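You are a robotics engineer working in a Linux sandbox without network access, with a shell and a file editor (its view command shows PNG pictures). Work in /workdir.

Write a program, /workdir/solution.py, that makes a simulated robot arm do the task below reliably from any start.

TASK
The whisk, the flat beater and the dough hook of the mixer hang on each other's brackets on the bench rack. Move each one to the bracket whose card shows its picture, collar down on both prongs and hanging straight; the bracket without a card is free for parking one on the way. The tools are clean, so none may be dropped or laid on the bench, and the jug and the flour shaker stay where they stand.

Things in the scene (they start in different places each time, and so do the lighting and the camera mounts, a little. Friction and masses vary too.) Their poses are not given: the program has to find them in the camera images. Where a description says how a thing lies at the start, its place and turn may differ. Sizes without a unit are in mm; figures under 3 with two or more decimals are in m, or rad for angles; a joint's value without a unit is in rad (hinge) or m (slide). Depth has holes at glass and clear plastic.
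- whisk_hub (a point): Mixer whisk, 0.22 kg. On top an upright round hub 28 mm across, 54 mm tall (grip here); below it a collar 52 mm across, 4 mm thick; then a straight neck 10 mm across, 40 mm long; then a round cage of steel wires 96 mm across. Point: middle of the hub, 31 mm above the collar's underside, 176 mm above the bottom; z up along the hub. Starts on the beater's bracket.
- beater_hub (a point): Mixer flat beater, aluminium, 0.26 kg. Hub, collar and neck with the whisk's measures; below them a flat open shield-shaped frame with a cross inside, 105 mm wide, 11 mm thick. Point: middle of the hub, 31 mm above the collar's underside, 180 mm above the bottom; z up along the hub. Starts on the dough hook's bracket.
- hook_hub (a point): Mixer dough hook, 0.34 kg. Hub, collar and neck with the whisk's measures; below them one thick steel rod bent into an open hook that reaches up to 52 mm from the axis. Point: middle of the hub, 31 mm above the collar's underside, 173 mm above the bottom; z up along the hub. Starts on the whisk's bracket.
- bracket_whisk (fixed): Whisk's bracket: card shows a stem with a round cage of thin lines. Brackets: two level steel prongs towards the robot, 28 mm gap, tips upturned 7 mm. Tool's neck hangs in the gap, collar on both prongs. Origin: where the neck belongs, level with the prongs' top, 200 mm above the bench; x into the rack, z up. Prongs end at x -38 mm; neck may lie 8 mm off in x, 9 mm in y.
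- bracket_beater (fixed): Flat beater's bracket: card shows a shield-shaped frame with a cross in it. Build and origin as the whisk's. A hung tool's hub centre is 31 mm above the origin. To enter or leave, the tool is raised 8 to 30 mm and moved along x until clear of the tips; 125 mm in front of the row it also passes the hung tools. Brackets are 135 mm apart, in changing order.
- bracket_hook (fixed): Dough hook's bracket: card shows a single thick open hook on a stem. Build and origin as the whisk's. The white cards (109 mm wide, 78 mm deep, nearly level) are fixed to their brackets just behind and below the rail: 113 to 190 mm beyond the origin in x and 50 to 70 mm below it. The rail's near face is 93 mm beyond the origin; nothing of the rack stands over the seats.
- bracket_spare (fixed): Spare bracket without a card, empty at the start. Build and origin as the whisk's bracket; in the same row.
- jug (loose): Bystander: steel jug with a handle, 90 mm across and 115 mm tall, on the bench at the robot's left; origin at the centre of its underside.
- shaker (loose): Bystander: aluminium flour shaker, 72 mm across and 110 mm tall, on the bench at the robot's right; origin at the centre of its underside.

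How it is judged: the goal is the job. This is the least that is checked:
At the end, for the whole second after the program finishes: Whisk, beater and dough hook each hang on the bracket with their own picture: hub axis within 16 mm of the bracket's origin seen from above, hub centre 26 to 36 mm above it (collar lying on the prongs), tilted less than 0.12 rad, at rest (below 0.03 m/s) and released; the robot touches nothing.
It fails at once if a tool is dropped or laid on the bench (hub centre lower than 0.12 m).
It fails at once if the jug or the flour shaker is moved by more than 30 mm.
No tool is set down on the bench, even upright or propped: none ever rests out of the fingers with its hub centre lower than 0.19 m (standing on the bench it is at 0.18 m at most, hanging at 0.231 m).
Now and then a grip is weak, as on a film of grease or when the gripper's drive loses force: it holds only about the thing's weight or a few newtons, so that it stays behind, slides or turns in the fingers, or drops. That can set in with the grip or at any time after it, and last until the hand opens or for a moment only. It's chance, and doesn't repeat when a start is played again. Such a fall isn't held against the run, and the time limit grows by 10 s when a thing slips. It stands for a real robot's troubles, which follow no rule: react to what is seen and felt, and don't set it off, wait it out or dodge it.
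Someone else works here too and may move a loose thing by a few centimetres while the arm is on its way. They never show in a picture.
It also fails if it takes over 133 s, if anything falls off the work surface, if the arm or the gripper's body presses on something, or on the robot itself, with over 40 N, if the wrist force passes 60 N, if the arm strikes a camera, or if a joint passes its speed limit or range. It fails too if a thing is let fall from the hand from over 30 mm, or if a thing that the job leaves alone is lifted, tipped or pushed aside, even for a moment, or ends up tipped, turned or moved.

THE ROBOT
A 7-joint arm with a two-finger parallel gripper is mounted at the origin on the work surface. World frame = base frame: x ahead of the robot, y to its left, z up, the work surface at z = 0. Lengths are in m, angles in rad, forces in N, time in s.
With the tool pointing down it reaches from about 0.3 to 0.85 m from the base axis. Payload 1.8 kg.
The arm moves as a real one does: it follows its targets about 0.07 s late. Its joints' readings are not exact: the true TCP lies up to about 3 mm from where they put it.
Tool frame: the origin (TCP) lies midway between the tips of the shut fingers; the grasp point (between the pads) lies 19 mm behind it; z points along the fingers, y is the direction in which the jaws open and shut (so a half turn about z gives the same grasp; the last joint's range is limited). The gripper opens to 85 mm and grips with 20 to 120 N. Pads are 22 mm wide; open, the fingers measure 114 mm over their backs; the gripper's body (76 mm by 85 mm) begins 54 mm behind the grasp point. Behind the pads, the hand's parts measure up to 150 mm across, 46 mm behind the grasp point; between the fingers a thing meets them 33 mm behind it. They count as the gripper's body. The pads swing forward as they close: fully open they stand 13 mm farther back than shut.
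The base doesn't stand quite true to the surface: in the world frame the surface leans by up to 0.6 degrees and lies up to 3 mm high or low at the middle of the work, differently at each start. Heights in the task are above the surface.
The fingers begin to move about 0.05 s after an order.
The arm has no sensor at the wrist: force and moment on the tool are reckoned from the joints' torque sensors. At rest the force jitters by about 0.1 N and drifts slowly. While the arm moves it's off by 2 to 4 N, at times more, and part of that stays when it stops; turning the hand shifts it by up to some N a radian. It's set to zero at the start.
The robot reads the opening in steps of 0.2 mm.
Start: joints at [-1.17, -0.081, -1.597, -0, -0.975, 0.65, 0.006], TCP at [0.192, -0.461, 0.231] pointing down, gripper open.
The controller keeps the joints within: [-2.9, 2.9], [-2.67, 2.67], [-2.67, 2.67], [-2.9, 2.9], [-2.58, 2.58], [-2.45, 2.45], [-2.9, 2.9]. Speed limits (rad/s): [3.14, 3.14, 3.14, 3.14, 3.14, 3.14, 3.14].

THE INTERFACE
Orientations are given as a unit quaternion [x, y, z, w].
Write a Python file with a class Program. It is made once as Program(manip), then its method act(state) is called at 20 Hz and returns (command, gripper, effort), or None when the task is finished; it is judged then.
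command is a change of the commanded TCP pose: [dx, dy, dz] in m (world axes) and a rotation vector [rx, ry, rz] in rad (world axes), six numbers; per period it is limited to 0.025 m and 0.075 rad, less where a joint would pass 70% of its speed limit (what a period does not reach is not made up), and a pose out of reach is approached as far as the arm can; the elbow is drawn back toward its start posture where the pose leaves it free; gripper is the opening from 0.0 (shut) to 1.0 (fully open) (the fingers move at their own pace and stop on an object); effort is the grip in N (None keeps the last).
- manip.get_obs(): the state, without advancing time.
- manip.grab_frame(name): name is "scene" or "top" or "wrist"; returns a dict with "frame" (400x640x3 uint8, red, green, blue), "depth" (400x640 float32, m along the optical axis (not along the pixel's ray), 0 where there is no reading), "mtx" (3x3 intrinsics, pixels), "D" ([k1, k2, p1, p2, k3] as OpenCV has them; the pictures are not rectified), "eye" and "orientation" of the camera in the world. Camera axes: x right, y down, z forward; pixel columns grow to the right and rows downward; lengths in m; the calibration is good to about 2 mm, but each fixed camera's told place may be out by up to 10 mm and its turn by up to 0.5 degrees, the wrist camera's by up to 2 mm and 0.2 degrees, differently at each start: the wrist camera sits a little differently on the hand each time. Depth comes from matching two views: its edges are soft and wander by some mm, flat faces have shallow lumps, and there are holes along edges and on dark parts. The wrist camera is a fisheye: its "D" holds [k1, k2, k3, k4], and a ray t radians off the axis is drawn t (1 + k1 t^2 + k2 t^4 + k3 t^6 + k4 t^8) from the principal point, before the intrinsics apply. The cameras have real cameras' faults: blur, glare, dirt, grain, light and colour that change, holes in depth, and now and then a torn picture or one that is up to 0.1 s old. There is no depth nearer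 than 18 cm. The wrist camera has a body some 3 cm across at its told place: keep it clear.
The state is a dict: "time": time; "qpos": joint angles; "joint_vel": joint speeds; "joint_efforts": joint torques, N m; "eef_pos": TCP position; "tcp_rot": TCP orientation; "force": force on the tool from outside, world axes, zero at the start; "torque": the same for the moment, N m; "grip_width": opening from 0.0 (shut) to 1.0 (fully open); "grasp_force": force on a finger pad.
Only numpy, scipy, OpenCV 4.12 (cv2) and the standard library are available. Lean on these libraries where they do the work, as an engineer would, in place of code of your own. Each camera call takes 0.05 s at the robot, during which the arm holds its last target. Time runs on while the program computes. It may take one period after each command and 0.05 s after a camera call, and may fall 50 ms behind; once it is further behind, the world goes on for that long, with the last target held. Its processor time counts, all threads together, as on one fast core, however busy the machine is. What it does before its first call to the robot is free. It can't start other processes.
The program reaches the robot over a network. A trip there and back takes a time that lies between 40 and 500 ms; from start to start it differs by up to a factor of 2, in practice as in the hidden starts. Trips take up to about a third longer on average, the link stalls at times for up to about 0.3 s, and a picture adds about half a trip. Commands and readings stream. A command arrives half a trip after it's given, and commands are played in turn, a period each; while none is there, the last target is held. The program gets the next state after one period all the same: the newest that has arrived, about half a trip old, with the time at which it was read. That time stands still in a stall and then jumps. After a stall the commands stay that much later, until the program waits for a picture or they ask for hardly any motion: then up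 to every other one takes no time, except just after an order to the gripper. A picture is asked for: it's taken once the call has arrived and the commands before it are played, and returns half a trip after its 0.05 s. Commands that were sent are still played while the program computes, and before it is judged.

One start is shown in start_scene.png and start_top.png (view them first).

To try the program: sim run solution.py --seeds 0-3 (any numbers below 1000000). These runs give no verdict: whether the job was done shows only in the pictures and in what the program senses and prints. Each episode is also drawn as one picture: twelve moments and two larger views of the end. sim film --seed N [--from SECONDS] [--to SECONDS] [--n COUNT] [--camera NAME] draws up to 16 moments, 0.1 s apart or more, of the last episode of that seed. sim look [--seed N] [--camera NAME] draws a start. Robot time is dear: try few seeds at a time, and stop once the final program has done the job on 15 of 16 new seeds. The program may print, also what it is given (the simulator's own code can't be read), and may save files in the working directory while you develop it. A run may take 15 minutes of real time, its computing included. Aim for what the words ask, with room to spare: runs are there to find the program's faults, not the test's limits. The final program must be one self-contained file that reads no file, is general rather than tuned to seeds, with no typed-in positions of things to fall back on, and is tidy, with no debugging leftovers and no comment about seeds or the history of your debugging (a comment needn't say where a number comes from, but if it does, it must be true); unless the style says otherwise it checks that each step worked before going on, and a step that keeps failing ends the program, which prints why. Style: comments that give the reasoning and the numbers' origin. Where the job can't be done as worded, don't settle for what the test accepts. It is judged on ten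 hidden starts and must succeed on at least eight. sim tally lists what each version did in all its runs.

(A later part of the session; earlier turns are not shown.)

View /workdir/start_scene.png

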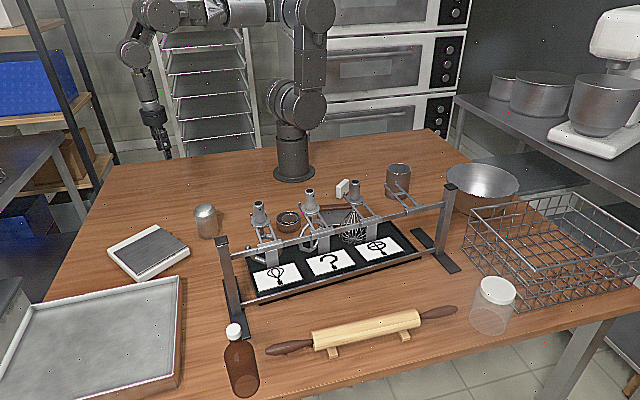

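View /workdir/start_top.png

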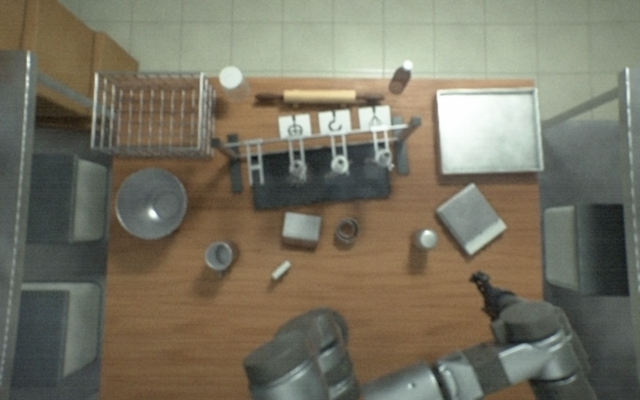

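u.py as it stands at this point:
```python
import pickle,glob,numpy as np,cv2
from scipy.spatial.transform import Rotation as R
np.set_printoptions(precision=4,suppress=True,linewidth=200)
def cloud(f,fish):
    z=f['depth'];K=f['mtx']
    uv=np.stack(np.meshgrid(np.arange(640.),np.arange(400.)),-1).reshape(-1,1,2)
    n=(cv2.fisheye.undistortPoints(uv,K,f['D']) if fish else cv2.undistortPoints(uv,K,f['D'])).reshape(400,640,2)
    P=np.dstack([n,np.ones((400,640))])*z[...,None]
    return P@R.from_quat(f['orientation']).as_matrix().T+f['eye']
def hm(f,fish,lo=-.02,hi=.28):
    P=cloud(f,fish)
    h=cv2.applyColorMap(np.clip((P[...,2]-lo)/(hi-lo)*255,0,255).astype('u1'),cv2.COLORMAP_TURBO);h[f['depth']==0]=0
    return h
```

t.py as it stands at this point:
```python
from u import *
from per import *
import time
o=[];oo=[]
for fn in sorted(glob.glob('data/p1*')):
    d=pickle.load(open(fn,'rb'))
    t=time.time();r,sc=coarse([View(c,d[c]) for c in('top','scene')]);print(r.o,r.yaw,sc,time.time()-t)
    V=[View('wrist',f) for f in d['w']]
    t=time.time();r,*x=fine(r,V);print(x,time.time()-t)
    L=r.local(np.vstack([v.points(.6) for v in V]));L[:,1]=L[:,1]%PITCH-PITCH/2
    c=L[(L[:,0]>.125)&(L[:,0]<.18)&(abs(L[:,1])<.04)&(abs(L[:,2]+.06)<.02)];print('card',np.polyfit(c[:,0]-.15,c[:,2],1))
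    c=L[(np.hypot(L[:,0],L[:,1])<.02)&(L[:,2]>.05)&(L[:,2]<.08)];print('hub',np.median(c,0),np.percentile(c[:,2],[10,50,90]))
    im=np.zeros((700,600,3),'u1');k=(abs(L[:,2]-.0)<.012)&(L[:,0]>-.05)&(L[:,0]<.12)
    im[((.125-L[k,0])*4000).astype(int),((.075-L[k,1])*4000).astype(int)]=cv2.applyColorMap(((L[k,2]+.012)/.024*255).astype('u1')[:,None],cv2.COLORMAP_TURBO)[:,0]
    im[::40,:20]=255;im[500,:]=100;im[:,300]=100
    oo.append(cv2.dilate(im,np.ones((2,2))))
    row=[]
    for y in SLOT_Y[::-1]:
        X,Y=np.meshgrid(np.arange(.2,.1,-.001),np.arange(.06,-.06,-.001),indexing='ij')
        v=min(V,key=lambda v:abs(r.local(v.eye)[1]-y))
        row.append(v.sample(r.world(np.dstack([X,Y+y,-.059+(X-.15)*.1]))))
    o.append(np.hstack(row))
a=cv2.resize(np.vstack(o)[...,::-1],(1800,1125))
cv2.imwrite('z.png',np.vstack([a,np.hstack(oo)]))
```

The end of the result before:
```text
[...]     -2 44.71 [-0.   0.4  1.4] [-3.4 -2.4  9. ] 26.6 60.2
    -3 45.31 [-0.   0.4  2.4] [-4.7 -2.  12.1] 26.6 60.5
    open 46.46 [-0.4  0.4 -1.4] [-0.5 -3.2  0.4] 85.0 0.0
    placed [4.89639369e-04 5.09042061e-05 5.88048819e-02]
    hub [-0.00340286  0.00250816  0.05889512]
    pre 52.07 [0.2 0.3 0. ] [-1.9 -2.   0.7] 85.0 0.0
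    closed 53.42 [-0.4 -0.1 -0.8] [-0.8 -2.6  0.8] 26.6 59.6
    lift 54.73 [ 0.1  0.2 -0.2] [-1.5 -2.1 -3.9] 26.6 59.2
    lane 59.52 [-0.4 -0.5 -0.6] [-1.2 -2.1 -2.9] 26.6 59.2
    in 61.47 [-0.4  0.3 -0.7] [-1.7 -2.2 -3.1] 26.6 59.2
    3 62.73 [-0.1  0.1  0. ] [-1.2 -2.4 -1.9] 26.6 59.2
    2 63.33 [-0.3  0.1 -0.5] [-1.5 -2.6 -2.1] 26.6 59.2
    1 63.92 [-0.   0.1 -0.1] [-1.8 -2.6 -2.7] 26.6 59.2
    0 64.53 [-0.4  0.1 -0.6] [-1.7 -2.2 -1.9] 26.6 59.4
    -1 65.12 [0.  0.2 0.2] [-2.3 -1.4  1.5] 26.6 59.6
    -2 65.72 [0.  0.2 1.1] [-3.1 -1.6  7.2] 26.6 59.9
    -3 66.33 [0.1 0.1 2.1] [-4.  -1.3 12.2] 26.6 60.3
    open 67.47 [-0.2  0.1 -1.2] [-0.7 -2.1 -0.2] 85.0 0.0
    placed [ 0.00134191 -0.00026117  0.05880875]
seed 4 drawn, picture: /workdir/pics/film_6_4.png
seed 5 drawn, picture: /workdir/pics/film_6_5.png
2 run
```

```bash
cd /workdir; ls -la data; cat >> u.py <<'E'
def load(fn):
    o=[];f=open(fn,'rb')
    while 1:
        try:o.append(pickle.load(f))
        except Exception as e: break
    return o
E
cat > t.py <<'E'
from u import *
D=load(sorted(glob.glob('data/p2*'))[0]);print(len(D))
I=[d for d in D if d[0]=='im' and d[2]=='wrist' and d[1] in('closed','lift','lane','in')]
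print(len(I))
o=[]
for d in I:
    f=d[3];z=f['depth'];h=cv2.applyColorMap(np.clip((z-.17)/.22*255,0,255).astype('u1'),cv2.COLORMAP_TURBO);h[z==0]=0
    o.append(np.vstack([f['frame'][150:310,250:410,::-1],h[160:250,250:410]]))
cv2.imwrite('z.png',cv2.resize(np.vstack([np.hstack(o[i:i+4]) for i in range(0,len(o)-3,4)]),None,fx=2.6,fy=2.6,interpolation=2))
E
python3 t.py
```

View /workdir/z.png

View /workdir/pics/film_6_4.png

```text
total 108240
drwxr-xr-x 2 agent agent     4096 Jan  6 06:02 .
drwxr-xr-x 4 agent agent     4096 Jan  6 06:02 ..
-rw-r--r-- 1 agent agent  5378064 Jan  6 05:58 p0_1799215109019.pkl
-rw-r--r-- 1 agent agent 14485560 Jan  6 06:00 p1_1799215225897.pkl
-rw-r--r-- 1 agent agent 14485560 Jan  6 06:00 p1_1799215226055.pkl
-rw-r--r-- 1 agent agent 14485560 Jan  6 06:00 p1_1799215226579.pkl
-rw-r--r-- 1 agent agent 61983621 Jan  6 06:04 p2_1799215379704.pkl
1304
12
```

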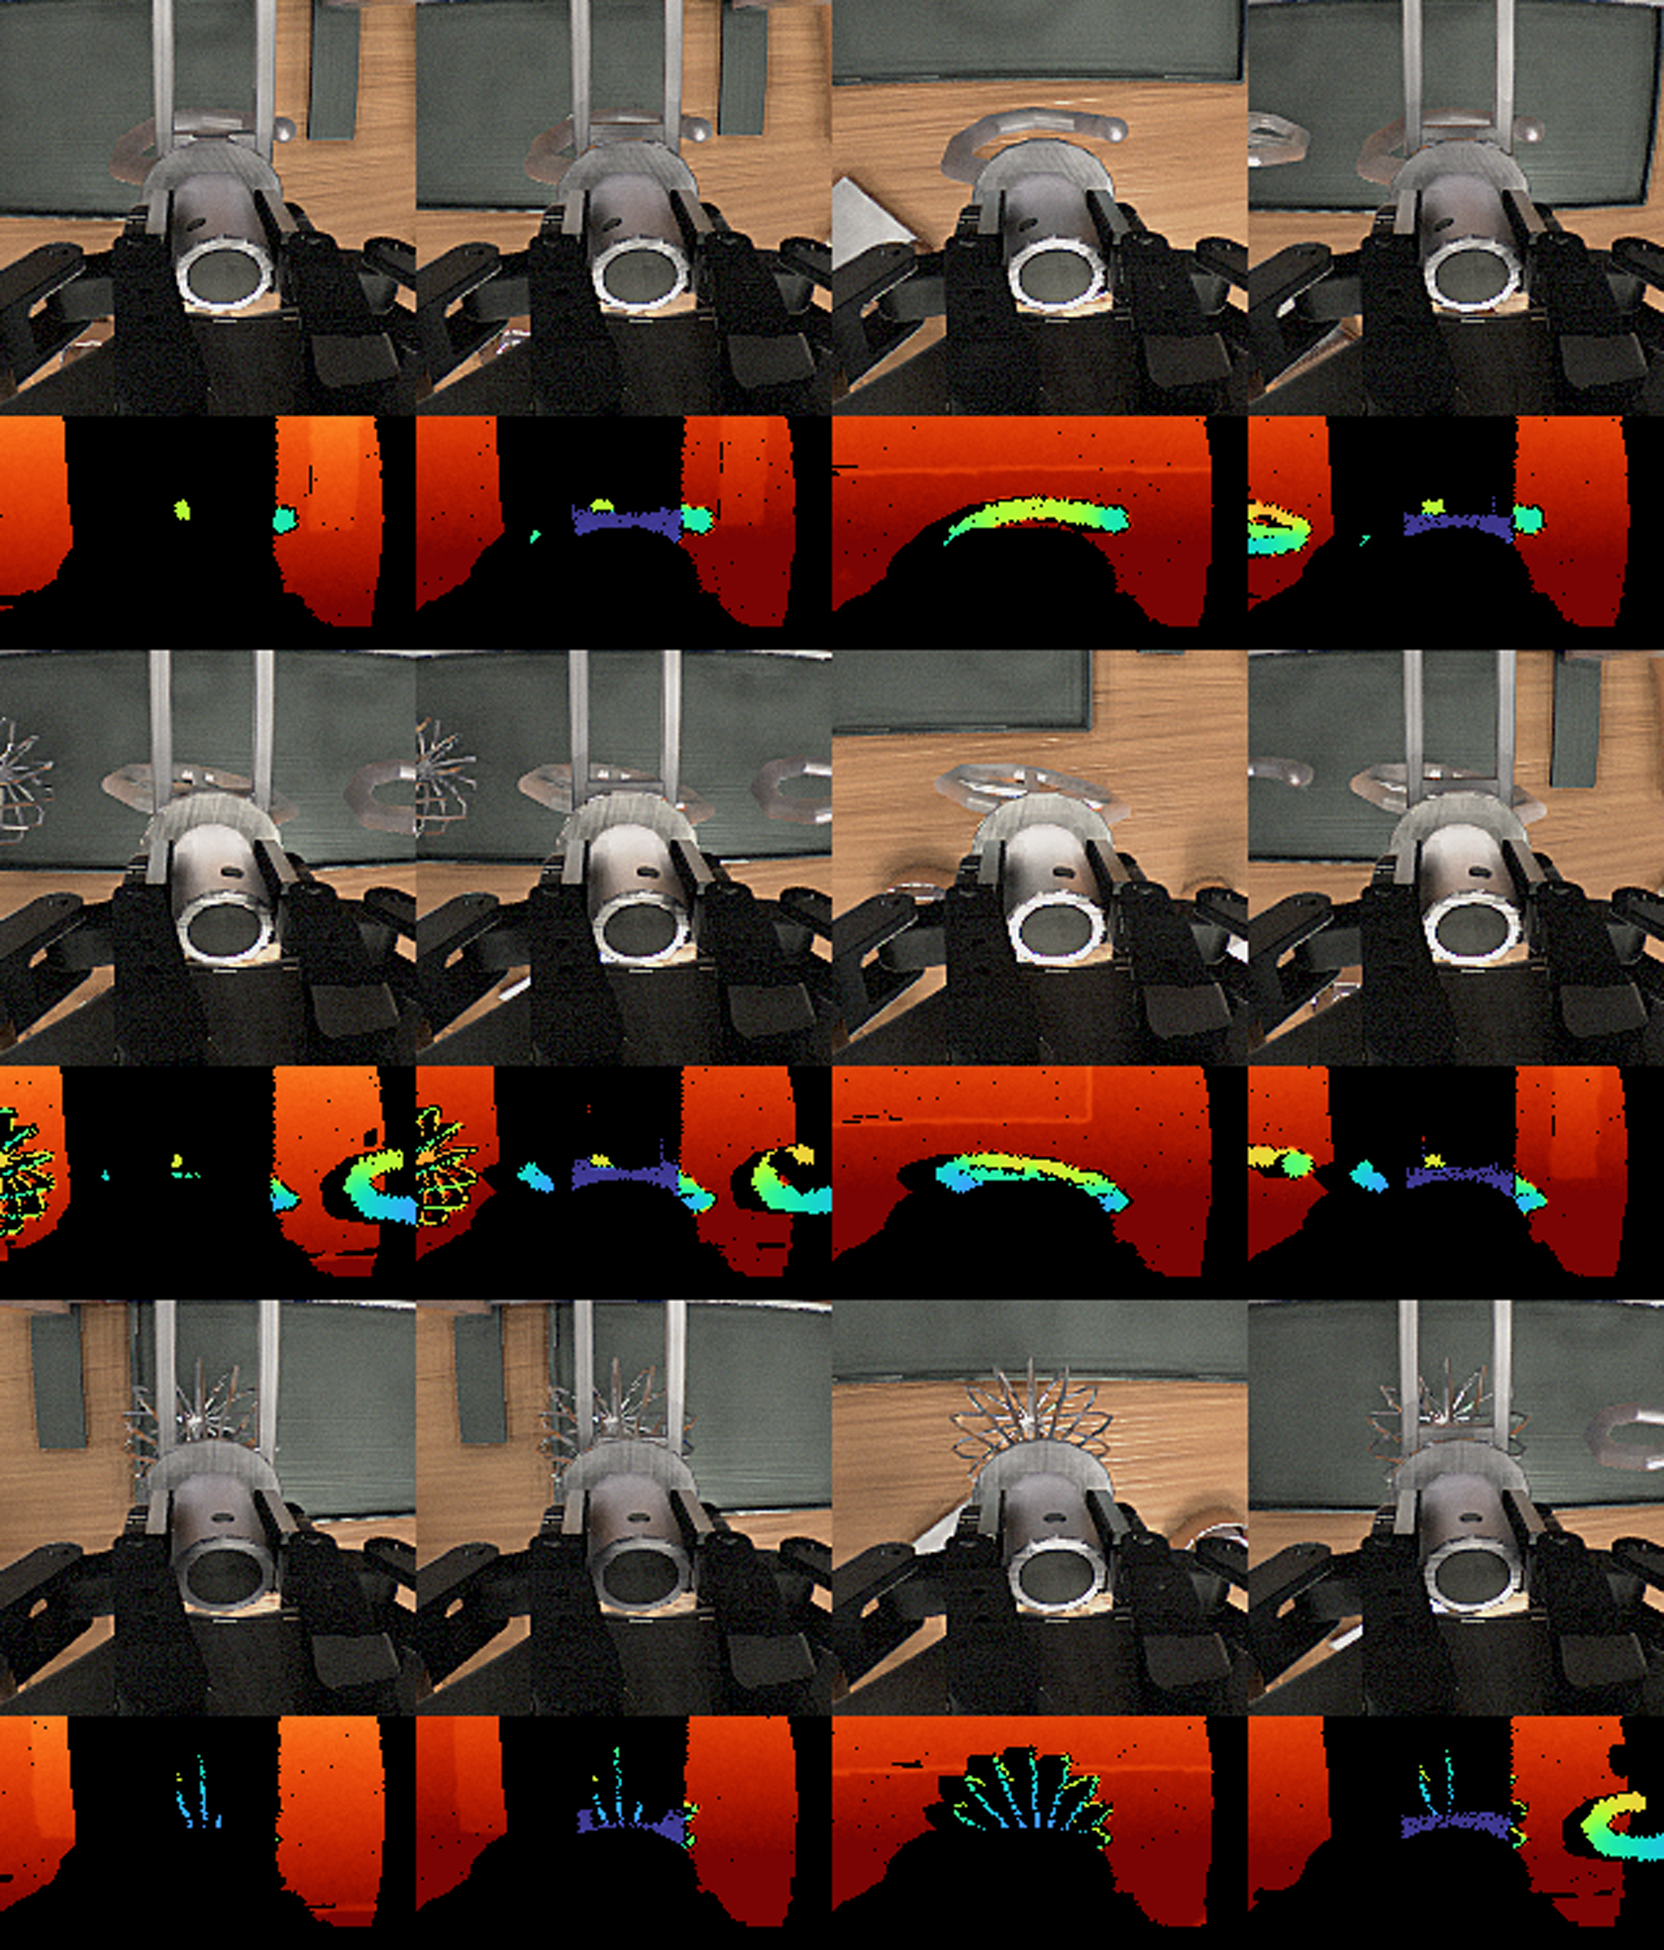

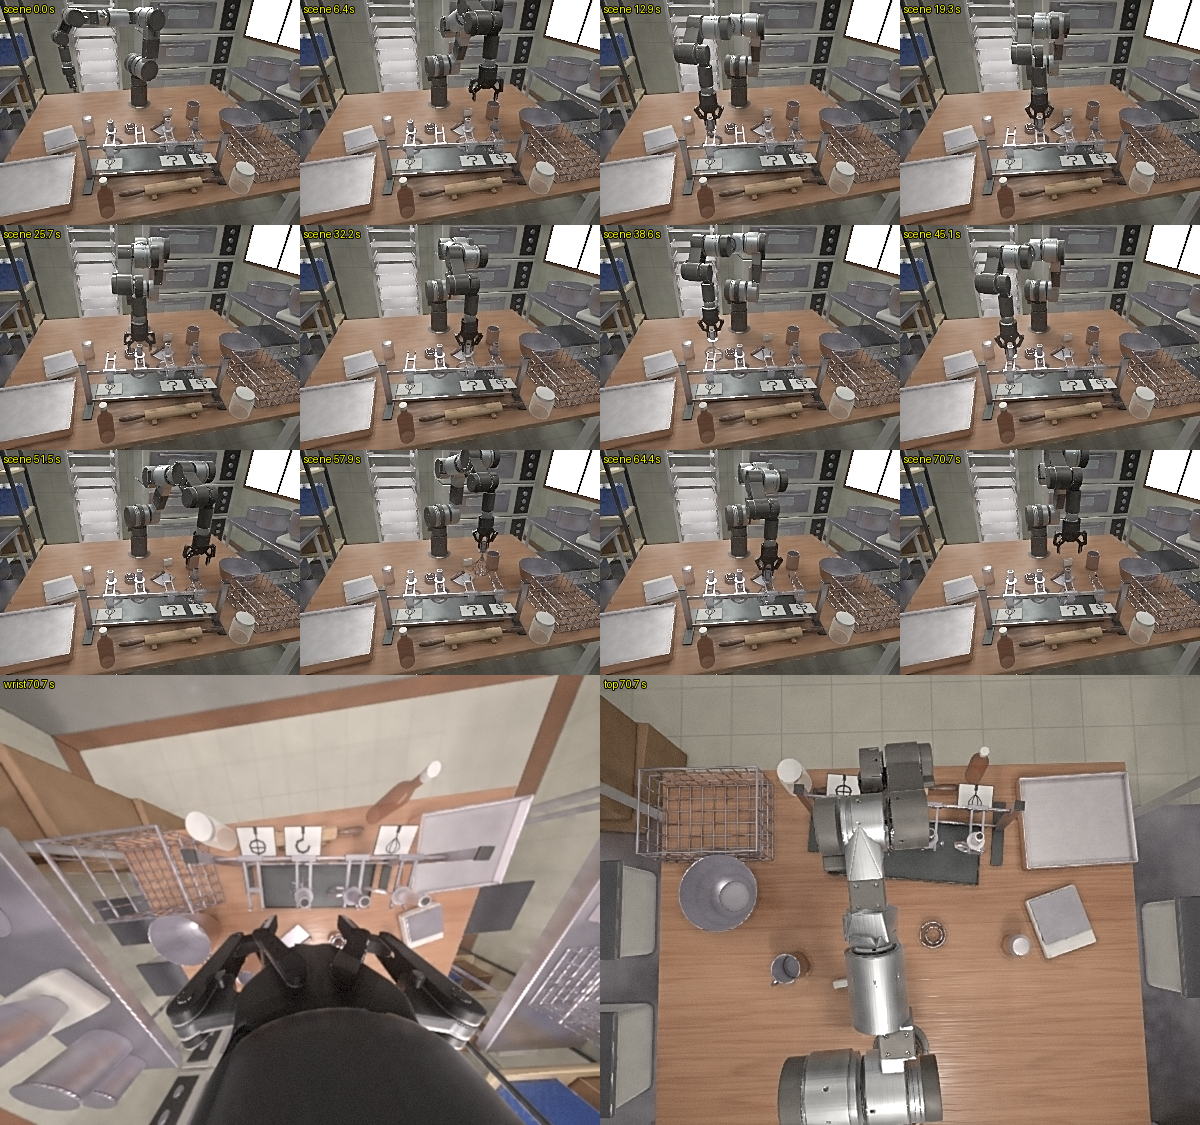

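```bash
cd /workdir; cat > solution.py <<'E'
"""Re-hang the whisk, the flat beater and the dough hook on the brackets that show their pictures.

Outline
  1. The fixed cameras find the rack to about a centimetre; two wrist pictures refine that to about
     a millimetre and read the cards. The cards also tell which tool hangs where at the start.
  2. One tool is parked on the spare bracket, which makes four moves in all. Each move grips the hub
     from above, jaws along the row, so the wrist camera looks at the hub between the fingers.
  3. Every step is checked: the grip by the opening, lift and carry by the hub's place in the wrist
     picture, the set-down by force, the result by measuring the hub on its seat.

Lengths are in m. "Rack frame": origin in the middle of the row of seats, level with the prongs'
top, x into the rack, y along the row, z up. "Task" marks a figure from the task description,
"measured" one that was read off this robot's camera pictures or sensors.
"""
import cv2
import numpy as np
from scipy.optimize import least_squares, linear_sum_assignment
from scipy.spatial.transform import Rotation

# ---- Rack -------------------------------------------------------------------------------------
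PITCH = 0.135                           # task: distance between brackets
SLOT_Y = (np.arange(4) - 1.5) * PITCH
SEAT_HEIGHT = 0.200                     # task: prongs' top above the bench
TIP_X = -0.038                          # task: end of the prongs
PRONG_Y = 0.017                         # task: 28 mm gap; measured: prongs 6 mm wide
RAIL_X = 0.100                          # task: near face at 93 mm; measured: 14 mm deep there
CARD_X, CARD_Z, CARD_SLOPE = 0.150, -0.057, 0.15    # measured: the cards' plane
LANE_X = -0.125                         # task: here a carried tool passes the hung ones

# ---- Tools ------------------------------------------------------------------------------------
STARTS_ON = {"whisk": "beater", "beater": "hook", "hook": "whisk"}      # task
HUB_RADIUS, COLLAR_RADIUS = 0.014, 0.026                                # task
HUB_LENGTH, HUB_TOP = 0.054, 0.058      # task: hub alone, and its top above the collar's underside
BORE_RADIUS = 0.0105                    # measured: the dark disc in the hub's top
TOOL_RADIUS, TOOL_DROP = 0.053, 0.149   # task: widest tool, and longest one below the collar

# ---- Hand -------------------------------------------------------------------------------------
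PERIOD = 0.05
FULL_OPENING = 0.085                    # task
OPENING = 0.062                         # 17 mm of air on either side of the hub
GRIP_FORCE = 60.0                       # about 18 times the heaviest tool's weight
PAD_CENTRE = 0.019                      # task: grasp point behind the TCP
GRIP_DEPTH = 0.045      # TCP below the hub's top: 7 mm short of the palm, 9 mm above the collar
RAISE = 0.021           # task: 8 to 30 mm; above the middle because a tool can only slide down
LOOK_FROM = np.array([-0.035, 0.0, 0.125])  # TCP over a seat: the hub is beyond the 18 cm depth
#                                             limit and outside the fingers' stereo shadow
TRIES = 4


class Failure(Exception):
    """A step cannot be completed; the message says why."""


# ================================================================================================
# Perception
# ================================================================================================
class View:
    """One camera shot with its geometry."""

    _rays = {}      # per camera: each pixel's ray at unit depth

    def __init__(self, name, shot):
        self.fisheye = name == "wrist"
        self.rgb, self.depth = shot["frame"], shot["depth"]
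        self.mtx, self.dist = np.asarray(shot["mtx"], float), np.asarray(shot["D"], float)
        self.eye = np.asarray(shot["eye"], float)
        self.axes = Rotation.from_quat(shot["orientation"]).as_matrix()
        if name not in self._rays:
            h, w = self.depth.shape
            uv = np.dstack(np.meshgrid(np.arange(w), np.arange(h))).astype(np.float32)
            lens = cv2.fisheye if self.fisheye else cv2
            xy = lens.undistortPoints(uv.reshape(-1, 1, 2), self.mtx, self.dist)
            self._rays[name] = np.dstack([xy.reshape(h, w, 2), np.ones((h, w), np.float32)])
        self.rays = self._rays[name]

    def points(self, max_slope=0.9):
        """World points of the depth picture; the fisheye's coarse rim is left out."""
        ok = (self.depth > 0) & (np.abs(self.rays[..., :2]).max(-1) < max_slope)
        return (self.rays[ok] * self.depth[ok, None]) @ self.axes.T + self.eye

    def brightness(self, world):
        """Log brightness of the wrist picture at a 2-D array of world points.

        In the logarithm an edge has the same contrast in any light; the offset of 12 grey levels
        keeps the grain of dark parts from counting as edges.
        """
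        cam = (world.reshape(-1, 3) - self.eye) @ self.axes
        uv = cv2.fisheye.distortPoints((cam[:, :2] / cam[:, 2:])[:, None], self.mtx, self.dist)
        image = np.log(cv2.cvtColor(self.rgb, cv2.COLOR_RGB2GRAY).astype(np.float32) + 12)
        uv = uv.reshape(*world.shape[:2], 2).astype(np.float32)
        return cv2.remap(image, uv, None, cv2.INTER_LINEAR)


class Frame:
    """A pose in the world."""

    def __init__(self, origin, rotation):
        self.origin, self.rotation = np.array(origin, float), rotation

    def world(self, p):
        return np.asarray(p) @ self.rotation.as_matrix().T + self.origin

    def local(self, p):
        return (np.asarray(p) - self.origin) @ self.rotation.as_matrix()


def seat(slot):
    return np.array([0.0, SLOT_Y[slot], 0.0])


def find_rack(cloud):
    """Rough rack frame: match the outline of rail and prongs to all that is at their height."""
    cell, corner, shape = 0.005, np.array([0.25, -0.65]), (150, 260)    # covers the arm's reach
    level = cloud[np.abs(cloud[:, 2] - SEAT_HEIGHT - 0.025) < 0.05]     # prongs up to hub tops
    span = np.c_[corner, corner + cell * np.array(shape)]
    seen = np.histogram2d(level[:, 0], level[:, 1], shape, span)[0] > 0
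    seen = cv2.GaussianBlur(seen.astype(np.float32), (0, 0), 1.2)
    outline = np.array([[(RAIL_X, -2.2 * PITCH), (RAIL_X, 2.2 * PITCH)]]
                       + [[(TIP_X, y + d), (RAIL_X, y + d)]
                          for y in SLOT_Y for d in (-PRONG_Y, PRONG_Y)])
    anchor = np.array([40, 72])         # the rack's origin in the template, in cells
    matches = []
    for yaw in np.radians(np.arange(-30, 31, 2)):
        turn = Rotation.from_euler("z", yaw)
        lines = outline @ turn.as_matrix()[:2, :2].T / cell + anchor
        template = np.zeros((100, 144), np.float32)
        cv2.polylines(template, list(np.round(lines[..., ::-1]).astype(np.int32)), False, 1, 2)
        template = cv2.GaussianBlur(template, (0, 0), 1.2)
        _, peak, _, (j, i) = cv2.minMaxLoc(cv2.matchTemplate(seen, template, cv2.TM_CCORR))
        xy = corner + (anchor + (i, j) + 0.5) * cell
        matches.append((peak / np.sum(template ** 2), Frame([*xy, SEAT_HEIGHT], turn)))
    score, rack = max(matches, key=lambda m: m[0])
    return rack if score > 0.5 else None        # measured: the rack scores about 0.9


def refine_rack(rack, cloud):
    """Fit place, yaw and the lean along the row to wrist depth of the prongs and the rail."""
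    def frame(p):
        return Frame(p[:3], Rotation.from_euler("xz", p[3:]))

    def across(p):      # y from the nearest seat
        return p[:, 1] % PITCH - PITCH / 2

    def residuals(p):
        on_prongs, on_rail = frame(p).local(prongs), frame(p).local(rail)
        return np.r_[np.abs(across(on_prongs)) - PRONG_Y, on_prongs[:, 2], on_rail[:, 0] - RAIL_X]

    cloud = cloud[np.abs(cloud[:, 2] - SEAT_HEIGHT) < 0.03]
    pose = np.r_[rack.origin, 0.0, rack.rotation.as_euler("xyz")[2]]
    for gate in (0.020, 0.008, 0.005):          # the first gate spans the fixed cameras' error
        p = frame(pose).local(cloud)
        level = (np.abs(p[:, 2]) < gate + 0.003) & (np.abs(p[:, 1]) < 2 * PITCH)
        side = np.abs(across(p))
        # Between 40 and 80 mm the prongs are bare; the rail is bare between the brackets.
        prongs = cloud[level & (np.abs(p[:, 0] - 0.06) < 0.02) & (side < 0.02 + gate)]
        rail = cloud[level & (np.abs(p[:, 0] - RAIL_X) < gate + 0.004) & (side > 0.04)]
        if len(prongs) < 150 or len(rail) < 50:     # measured: about 600 and 260 points
            return None
        fit = least_squares(residuals, pose, loss="soft_l1", f_scale=0.002)
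        pose = fit.x
    return frame(pose) if np.median(np.abs(fit.fun)) < 0.002 else None      # measured: 1.1 mm


# The cards' drawings as (line width, [(y, x), ...]) in mm, traced from rectified wrist pictures.
def _both_sides(width, line):
    return [(width, line), (width, [(-y, x) for y, x in line])]


DRAWINGS = {
    "whisk": _both_sides(2, [(0, 160), (15, 147), (19, 135), (12, 124), (0, 120)])
    + _both_sides(2, [(0, 160), (7, 143), (8, 133), (4, 123), (0, 120)]),
    "beater": _both_sides(4, [(0, 160), (14, 156), (22, 147), (24, 140), (19, 128), (0, 122)])
    + [(3, [(0, 160), (0, 122)]), (3, [(-24, 140), (24, 140)])],
    "hook": [(6, [(0, 159), (13, 155), (20, 143), (17, 131), (7, 124), (-3, 124), (-15, 129),
                  (-20, 143)])],
}


def card_scores(view, rack, slot):
    """Correlation of one card's ink with each drawing."""
    x, y = np.mgrid[112:176, -38:39] / 1000.0       # 1 mm per pixel, 6 mm of play all round
    plane = np.dstack([x, y + SLOT_Y[slot], CARD_Z + CARD_SLOPE * (x - CARD_X)])
    card = view.brightness(rack.world(plane))
    # The black-hat keeps dark strokes under 13 mm wide and drops the arm's broad shadows.
    ink = cv2.morphologyEx(card, cv2.MORPH_BLACKHAT, np.ones((13, 13), np.uint8))
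    scores = []
    for strokes in DRAWINGS.values():
        template = np.zeros((52, 65), np.float32)
        for width, line in strokes:
            cv2.polylines(template, [np.int32(line) + np.int32([32, -118])], False, 1, width)
        template = cv2.GaussianBlur(template, (0, 0), 1.0)
        scores.append(cv2.matchTemplate(ink, template, cv2.TM_CCOEFF_NORMED).max())
    return scores


def read_cards(views, rack):
    """{tool: slot whose card shows it}, or None if the pictures leave any doubt."""
    p = rack.local(np.vstack([v.points() for v in views]))
    p = p[(np.abs(p[:, 0] - CARD_X) < 0.03) & (np.abs(p[:, 2] - CARD_Z) < 0.012)]
    counts = np.array([np.sum(np.abs(p[:, 1] - y) < 0.04) for y in SLOT_Y])
    spare, *slots = np.argsort(counts)
    if counts[spare] > 0.3 * counts[slots[0]]:
        return None
    scores = np.max([[card_scores(v, rack, s) for s in slots] for v in views], axis=0)
    rows, picks = linear_sum_assignment(scores, maximize=True)
    if scores[rows, picks].min() < 0.5 or np.any(scores.argmax(1) != picks):
        return None
    return {list(DRAWINGS)[k]: int(slots[r]) for r, k in zip(rows, picks)}


def find_hub(view, rack, slot):
    """Middle of the top face of the hub on a bracket (rack frame), or None if there is none."""
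    p = rack.local(view.points()) - seat(slot)
    p = p[(np.abs(p[:, 0] + 0.01) < 0.06) & (np.abs(p[:, 1]) < 0.04)
          & (np.abs(p[:, 2] - HUB_TOP) < 0.02)]
    if len(p) < 120:            # measured: the face gives about 350 points
        return None
    top = np.median(p[:, 2])
    low, high = np.percentile(p[np.abs(p[:, 2] - top) < 0.005, :2], [3, 97], axis=0)
    # 94 % of a disc's points span 0.86 of its diameter; another span means holes in the depth.
    if np.abs(high - low - 0.86 * 2 * HUB_RADIUS).max() > 0.006:
        return None
    return np.r_[(low + high) / 2, top] + seat(slot)


class GripGauge:
    """Measures how far a tool has slid and swung in the fingers since it was gripped.

    The hub is too near for depth, so its circles (bore, rim, front of the collar) are matched to
    edges in the colour picture. Between flat pads it can slide along its axis and swing about the
    jaw axis; the rim and the collar, 54 mm apart, tell the two apart.
    """

    def __init__(self, view, hand):
        # Just gripped, the tool still hangs on the prongs, so only its sideways place is open.
        # Fitting that here also takes out the error of the camera's told mount.
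        x, y = np.mgrid[-6:6.1:0.5, -4:4.1:0.5].reshape(2, -1) / 1000
        poses = np.c_[x, y, 0 * x, 0 * x]
        score = self._score(view, hand, poses)
        self.offset, self.quality = poses[score.argmax(), :2], score.max()

    def read(self, view, hand):
        """(slide along the fingers, swing about the hand's y axis, match from 0 to 1)."""
        best = np.zeros(2)
        for slides, swings in ((np.arange(-6, 39, 1.5), np.arange(-0.32, 0.33, 0.04)),
                               (np.arange(-1.5, 1.6, 0.5), np.arange(-0.04, 0.05, 0.01))):
            grid = best + np.dstack(np.meshgrid(slides / 1000, swings)).reshape(-1, 2)
            score = self._score(view, hand, np.c_[np.tile(self.offset, (len(grid), 1)), grid])
            best = grid[score.argmax()]
        return best[0], best[1], score.max()

    @staticmethod
    def _score(view, hand, poses):
        """Edge contrast for each pose (x, y, slide, swing) of the hub in the hand."""
        def contrast(radius, below_top, half_arc):
            a = np.linspace(-half_arc, half_arc, 24)
            sides = []
            for r in (radius + 0.0009, radius - 0.0009):    # about a pixel either side
                x = r * np.cos(a) + poses[:, 0:1]
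                y = r * np.sin(a) + poses[:, 1:2]
                z = below_top - GRIP_DEPTH + PAD_CENTRE + poses[:, 2:3]
                c, s = np.cos(poses[:, 3:]), np.sin(poses[:, 3:])
                sides.append(np.dstack([c * x + s * z, y, c * z - s * x - PAD_CENTRE]))
            outer, inner = np.split(view.brightness(hand.world(np.hstack(sides))), 2, axis=1)
            return np.tanh((outer - inner) / 0.35)

        bore = contrast(BORE_RADIUS, 0.0, 3.0).mean(1)          # always darker than the rim
        rim = np.abs(contrast(HUB_RADIUS, 0.0, 3.0)).mean(1)
        collar = np.abs(contrast(COLLAR_RADIUS, HUB_LENGTH, 1.0)).mean(1)
        return 0.5 * bore + 0.25 * rim + 0.25 * collar


# ================================================================================================
# Motion. Methods that take time are generators which yield one command per period.
# ================================================================================================
class Arm:
    """Streams smooth moves and keeps track of the commanded pose."""

    def __init__(self, manip, state):
        self.manip, self.state = manip, state
        self.opening = FULL_OPENING
        self.target = self.hand

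    @property
    def hand(self):
        return Frame(self.state["eef_pos"], Rotation.from_quat(self.state["tcp_rot"]))

    @property
    def width(self):
        return self.state["grip_width"] * FULL_OPENING

    def idle(self, seconds):
        for _ in range(round(seconds / PERIOD)):
            yield np.zeros(6)

    def wait_for(self, condition, timeout):
        for _ in range(round(timeout / PERIOD)):
            if condition():
                return True
            yield np.zeros(6)
        return condition()

    def look(self, camera="wrist", rest=0.25):
        """A picture taken at rest: the arm lags 0.07 s and a picture may be 0.1 s old."""
        yield from self.idle(rest)
        view = View(camera, self.manip.grab_frame(camera))
        self.state = self.manip.get_obs()
        return view

    def resync(self):
        """At rest and touching nothing, the reading says where the commands have led."""
        self.target = self.hand

    def move(self, *points, rotation=None, accel=1.2, stop=None):
        """Minimum-jerk legs through world points; the turn is made during the last leg.

        Each leg starts 0.2 s before the one before it ends, which rounds the corner by a few mm
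        at most. The speeds (0.45 m/s, 1 rad/s) stay under the limits per period, so no part of a
        command is lost. Returns False if `stop` cut the move short.
        """
        legs = np.c_[np.diff([self.target.origin, *points], axis=0), np.zeros((len(points), 3))]
        if rotation is not None:
            legs[-1, 3:] = (rotation * self.target.rotation.inv()).as_rotvec()
        length, angle = np.linalg.norm(legs[:, :3], axis=1), np.linalg.norm(legs[:, 3:], axis=1)
        # A minimum-jerk leg peaks at 1.875 L/T in speed and 5.77 L/T^2 in acceleration.
        spans = np.max([1.875 * length / 0.45, np.sqrt(5.77 * length / accel), 1.875 * angle,
                        np.full(len(legs), 0.4)], axis=0)
        starts = np.r_[0, np.cumsum(spans[:-1] - 0.2)]
        clock = np.arange(0, starts[-1] + spans[-1] + PERIOD, PERIOD)
        u = np.clip((clock[:, None] - starts) / spans, 0, 1)
        for step in np.diff(u ** 3 * (10 - 15 * u + 6 * u ** 2) @ legs, axis=0):
            if stop is not None and stop():
                return False
            yield self.step(step)
        return True

    def step(self, command):
        self.target = Frame(self.target.origin + command[:3],
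                            Rotation.from_rotvec(command[3:]) * self.target.rotation)
        return command

    def settle(self):
        """Wait until the readings, which are up to a trip behind, show the move has ended."""
        yield from self.wait_for(
            lambda: np.linalg.norm(self.hand.origin - self.target.origin) < 0.002, 1.2)
        yield from self.idle(0.15)

    def bump_detector(self, limit=15.0):
        """A stop condition for moves; the force reading is off by 4 N or more in motion."""
        start = np.array(self.state["force"])
        return lambda: np.linalg.norm(self.state["force"] - start) > limit

    def touch_down(self, reach):
        """Creep down by at most `reach`; True if something was felt.

        Measured: contact gives 5 N per mm. At 5 mm/s a late reading costs 3 mm or 15 N at most.
        """
        start = self.state["force"][2]

        def touching():
            return self.state["force"][2] - start > 4.0

        for _ in range(round(reach / 0.00025)):
            if touching():
                return True
            yield self.step(np.array([0, 0, -0.00025, 0, 0, 0]))
        return (yield from self.wait_for(touching, 0.6))

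    def close(self):
        """Shut the fingers; True if they stopped on something as wide as a hub."""
        self.opening = 0.0
        yield from self.wait_for(
            lambda: self.state["grasp_force"] > 0.8 * GRIP_FORCE or self.width < 0.01, 1.8)
        return self.holds_hub()

    def holds_hub(self):
        return abs(self.width - 2 * HUB_RADIUS) < 0.006

    def open(self):
        self.opening = OPENING
        if not (yield from self.wait_for(lambda: self.width > OPENING - 0.008, 3.0)):
            raise Failure("the gripper does not open")


# ================================================================================================
# The job
# ================================================================================================
class Job:
    def __init__(self, arm):
        self.arm = arm
        self.rack = None
        self.clutter = None     # rack-frame points of what stands on the bench
        self.home = {}          # tool -> slot with its card
        self.place = {}         # tool -> slot it hangs on

    def say(self, text):
        print(f"{self.arm.state['time']:6.1f} s  {text}")

    @property
    def hand_down(self):
        """Fingers down, jaws along the row, camera on the rack's side of the hand."""
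        return self.rack.rotation * Rotation.from_euler("x", np.pi)

    def go(self, *points, **options):
        """Move the TCP through points of the rack frame."""
        return self.arm.move(*self.rack.world(points), **options)

    def run(self):
        yield from self.survey()
        for tool, slot in self.plan():
            yield from self.rehang(tool, slot)
        self.say("done: every tool hangs at its own card")

    def survey(self):
        arm = self.arm
        for _ in range(TRIES):
            top = yield from arm.look("top", rest=0)
            scene = yield from arm.look("scene", rest=0)
            cloud = np.vstack([top.points(), scene.points()])
            self.rack = find_rack(cloud)
            if self.rack is not None:
                break
        else:
            raise Failure("the rack is not in the fixed cameras' pictures")

        arm.opening = OPENING
        height = SEAT_HEIGHT + 0.14             # 8 cm over the hubs, the tallest things about
        route = [np.r_[arm.target.origin[:2], height]]
        for attempt in range(TRIES):
            views = []
            # Each picture takes in two brackets, with the camera over the rail so that the rail
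            # hides no card. A retry shifts the camera to get away from glare and lens dirt.
            for y in (-PITCH, PITCH):
                route.append(self.rack.world([0.03, y + 0.02 * attempt, 0.14]))
                yield from arm.move(*route, rotation=self.hand_down)
                views.append((yield from arm.look(rest=0.35)))
                arm.resync()
                route = []
            rack = refine_rack(self.rack, np.vstack([v.points() for v in views]))
            self.home = rack and read_cards(views, rack)
            if self.home:
                break
        else:
            raise Failure("cannot measure the rack and read its cards")
        self.rack, self.clutter = rack, rack.local(cloud)
        self.place = {tool: self.home[card] for tool, card in STARTS_ON.items()}
        self.say(f"rack at {rack.origin.round(3)}, cards on slots {self.home}")

    def plan(self):
        """Park one tool, move the other two home in turn, then fetch the first."""
        spare, = set(range(4)) - set(self.home.values())
        first = min(self.home,
                    key=lambda t: abs(self.place[t] - spare) + abs(self.home[t] - spare)
                    - abs(self.place[t] - self.home[t]))       # the least detour
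        second = STARTS_ON[first]       # its bracket is the one that has just come free
        third = STARTS_ON[second]
        return [(first, spare)] + [(t, self.home[t]) for t in (second, third, first)]

    def inspect(self, slot):
        """Look at a bracket from above with the hand empty; the hub's top, or None."""
        arm = self.arm
        here = self.rack.local(arm.target.origin)
        route = [np.r_[here[:2], LOOK_FROM[2]]] if here[2] < LOOK_FROM[2] - 0.02 else []
        for shift in ([0, 0, 0], [-0.015, 0.015, 0], [-0.015, -0.015, 0.01]):
            yield from self.go(*route, seat(slot) + LOOK_FROM + shift, rotation=self.hand_down)
            route = []
            hub = find_hub((yield from arm.look()), self.rack, slot)
            if hub is not None:
                return hub
        return None

    def rehang(self, tool, slot):
        """Bring a tool to a bracket, starting again from wherever a failed step has left it."""
        for _ in range(TRIES + 2):
            hub = yield from self.inspect(self.place[tool])
            if hub is None:
                raise Failure(f"the {tool} is not on slot {self.place[tool]}")
            off = hub - seat(slot) - [0, 0, HUB_TOP]
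            # Task: the neck may lie 8 mm off; a collar on a tip or one prong shifts the height.
            if np.abs(off[:2]).max() < 0.007 and abs(off[2]) < 0.003:
                self.say(f"{tool} hangs on slot {slot}, off by {(1000 * off).round(1)} mm")
                return
            gauge = yield from self.pick(tool, hub)
            if gauge is None:
                continue
            if slot != self.place[tool] and not (yield from self.carry(tool, slot, gauge)):
                continue
            yield from self.set_down(tool, slot, gauge)
        raise Failure(f"the {tool} would not go onto slot {slot}")

    def tcp_for(self, collar, slide=0.0, swing=0.0):
        """Where the TCP must be (rack frame) to put the middle of the collar's underside there."""
        below_pads = HUB_TOP - GRIP_DEPTH + PAD_CENTRE + slide
        dip = COLLAR_RADIUS * abs(np.sin(swing))        # a slanted collar's low edge
        return collar + np.array([-below_pads * np.sin(swing), 0,
                                  below_pads * np.cos(swing) - PAD_CENTRE + dip])

    def check_grip(self, gauge):
        """(slide, swing) of the tool in the fingers, or None if the hand is empty."""
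        for rest in (0.15, 0.0, 0.0):
            view = yield from self.arm.look(rest=rest)
            if not self.arm.holds_hub():
                return None
            slide, swing, match = gauge.read(view, self.arm.hand)
            self.say(f"  gauge {slide * 1000:.1f} mm {swing:.2f} rad match {match:.2f} of {gauge.quality:.2f}")
            if match > 0.6 * gauge.quality:
                break
        return slide, swing

    def pick(self, tool, hub):
        """Grip a hung tool and raise it off the prongs; the grip's gauge, or None if let go."""
        arm = self.arm
        grip = hub - [0, 0, GRIP_DEPTH]
        arrived = yield from self.go(hub + [0, 0, 0.02], grip, stop=arm.bump_detector())
        yield from arm.settle()
        if not arrived or not (yield from arm.close()):
            self.say(f"missed the {tool}'s hub")
            yield from arm.open()
            return None
        view = yield from arm.look(rest=0.1)
        gauge = GripGauge(view, arm.hand)
        yield from self.go(grip + [0, 0, RAISE], accel=0.4)
        held = yield from self.check_grip(gauge)
        if held is not None and held[0] < 0.004:
            return gauge
        # Over the prongs a weak grip is harmless: put the tool back and grip afresh.
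        self.say(f"the {tool} slipped as it was raised")
        yield from self.set_down(tool, self.place[tool], gauge)
        return None

    def carry_height(self, y_from, y_to):
        """Height of the collar over the prongs' level that clears all near the lane."""
        p = self.clutter
        margin = TOOL_RADIUS + 0.05     # task: loose things may be moved by a few cm meanwhile
        near = p[(p[:, 0] > LANE_X - margin) & (p[:, 0] < LANE_X + TOOL_RADIUS)
                 & (p[:, 1] > min(y_from, y_to) - margin) & (p[:, 1] < max(y_from, y_to) + margin)
                 & (p[:, 2] < -0.06)]   # the jug, the tallest bystander, ends at -85 mm
        tallest = np.sort(near[:, 2])[-10] if len(near) > 10 else -SEAT_HEIGHT  # skips outliers
        return max(RAISE, tallest + TOOL_DROP + 0.02)

    def carry(self, tool, slot, gauge):
        """Take the raised tool out of its bracket and into another; False if it was lost."""
        arm = self.arm
        y_from, y_to = SLOT_Y[self.place[tool]], SLOT_Y[slot]
        height = self.carry_height(y_from, y_to)
        route = [[LANE_X, y_from, height], [LANE_X, y_to, height]]
        if height > RAISE:      # rise and sink where the widest tool is 14 mm clear of the tips
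            x = TIP_X - TOOL_RADIUS - 0.014
            route = [[x, y_from, RAISE], *route, [x, y_to, RAISE]]
        self.say(f"  height {height:.3f}")
        yield from self.go(*map(self.tcp_for, np.array(route)), accel=0.8,
                           stop=lambda: not arm.holds_hub())
        held = yield from self.check_grip(gauge)
        if held is None:
            raise Failure(f"the {tool} fell")
        mouth = self.tcp_for(np.array([route[-1][0], y_to, RAISE]), *held)
        inside = self.tcp_for(np.array([0, y_to, RAISE]), *held)
        yield from self.go(mouth, inside, accel=0.5, stop=arm.bump_detector())
        self.place[tool] = slot
        return True

    def set_down(self, tool, slot, gauge):
        """Lower the tool from over its seat until the collar is felt on the prongs, and let go."""
        arm = self.arm
        for _ in range(TRIES):
            held = yield from self.check_grip(gauge)
            if held is None:
                break
            seated = self.tcp_for(seat(slot), *held)
            if self.rack.local(arm.hand.origin)[2] < seated[2] + 0.001:
                break       # a weak grip passes on no force, but the collar is seen to be down
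            yield from self.go(seated + [0, 0, 0.002], accel=0.3)
            yield from arm.settle()
            if (yield from arm.touch_down(0.007)):
                break
        else:
            raise Failure(f"the {tool} does not come to rest on slot {slot}")
        yield from arm.open()


class Program:
    def __init__(self, manip):
        self.manip = manip
        self.arm = self.steps = None

    def act(self, state):
        if self.arm is None:
            self.arm = Arm(self.manip, state)
            self.steps = Job(self.arm).run()
        self.arm.state = state
        try:
            command = next(self.steps)
        except StopIteration:
            return None
        except Failure as reason:
            print(f"stopped: {reason}")
            return None
        return command, self.arm.opening / FULL_OPENING, GRIP_FORCE
E
cat > t.py <<'E'
from u import *
from solution import *
import time
for fn in sorted(glob.glob('data/p1*')):
    d=pickle.load(open(fn,'rb'))
    t=time.time();r=find_rack(np.vstack([View(c,d[c]).points() for c in('top','scene')]));print(r.origin,time.time()-t)
    V=[View('wrist',f) for f in d['w']]
    r=refine_rack(r,np.vstack([v.points() for v in V]));print(r.origin,read_cards(V,r))
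    print(np.max([[card_scores(v,r,s) for s in range(4)] for v in V],0))
D=load(sorted(glob.glob('data/p2*'))[0])
for d in D:
    if d[0]=='im' and d[2]=='wrist' and d[1] in('closed','lift','lane','in','down'):
        v=View('wrist',d[3]);h=Frame(d[4]['eef_pos'],R.from_quat(d[4]['tcp_rot']))
        t=time.time()
        if d[1]=='closed': g=GripGauge(v,h);print(g.offset,g.quality,time.time()-t)
        else: print(d[1],np.array(g.read(v,h)),time.time()-t)
E
python3 t.py
cat > dev_tail.py <<'E'

import pickle,os,time
class _M:
    def __init__(s,m,rec): s.m=m;s.rec=rec
    def get_obs(s): return s.m.get_obs()
    def grab_frame(s,c):
        f=s.m.grab_frame(c); s.rec('im','',c,f,s.m.get_obs()); return f
_P=Program
class Program(_P):
    def __init__(s,m):
        s.f=open('data/r_%s.pkl'%os.urandom(3).hex(),'wb'); print(s.f.name)
        _P.__init__(s,_M(m,s.rec))
    def rec(s,*a): pickle.dump(a,s.f); s.f.flush()
    def act(s,st):
        r=_P.act(s,st); s.rec('st',dict(st),s.arm.target.origin,s.arm.opening); return r
E
```

```text
[0.5275 0.0175 0.2   ] 0.47260594367980957
[0.523  0.0167 0.1996] {'whisk': 3, 'beater': 1, 'hook': 2}
[[0.2711 0.2081 0.2104]
 [0.428  0.8765 0.5752]
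 [0.5781 0.4452 0.8961]
 [0.8146 0.3592 0.4666]]
[ 0.5675 -0.0625  0.2   ] 0.28632140159606934
[ 0.5672 -0.0623  0.2019] {'whisk': 0, 'hook': 1, 'beater': 3}
[[0.8033 0.3676 0.5777]
 [0.5927 0.4444 0.9152]
 [0.2444 0.2236 0.2346]
 [0.4336 0.8847 0.5274]]
[0.6025 0.0075 0.2   ] 0.27556586265563965
[0.6026 0.0067 0.2017] {'whisk': 1, 'hook': 3, 'beater': 2}
[[0.2425 0.2045 0.2381]
 [0.8326 0.3616 0.4626]
 [0.4606 0.8665 0.5185]
 [0.5322 0.4473 0.8737]]
[0. 0.] 0.6424743 0.009111881256103516
lift [0.002  0.03   0.7592] 0.009726285934448242
lane [0.0015 0.04   0.8354] 0.00939631462097168
in [0.004  0.12   0.7743] 0.010497331619262695
down [0.0035 0.1    0.8166] 0.011849641799926758
[-0.001  0.   ] 0.7258245 0.006151676177978516
lift [0.0035 0.12   0.7684] 0.010819673538208008
lane [0.0035 0.12   0.764 ] 0.013479232788085938
in [0.0015 0.04   0.7631] 0.008831501007080078
down [0.0035 0.12   0.7923] 0.010678291320800781
[0. 0.] 0.7169023 0.006512880325317383
lift [0.0025 0.09   0.7592] 0.01160883903503418
lane [0.0025 0.1    0.8074] 0.010548591613769531
in [0.0015 0.03   0.7391] 0.010103702545166016
down [0.0025 0.08   0.8092] 0.009835958480834961
```

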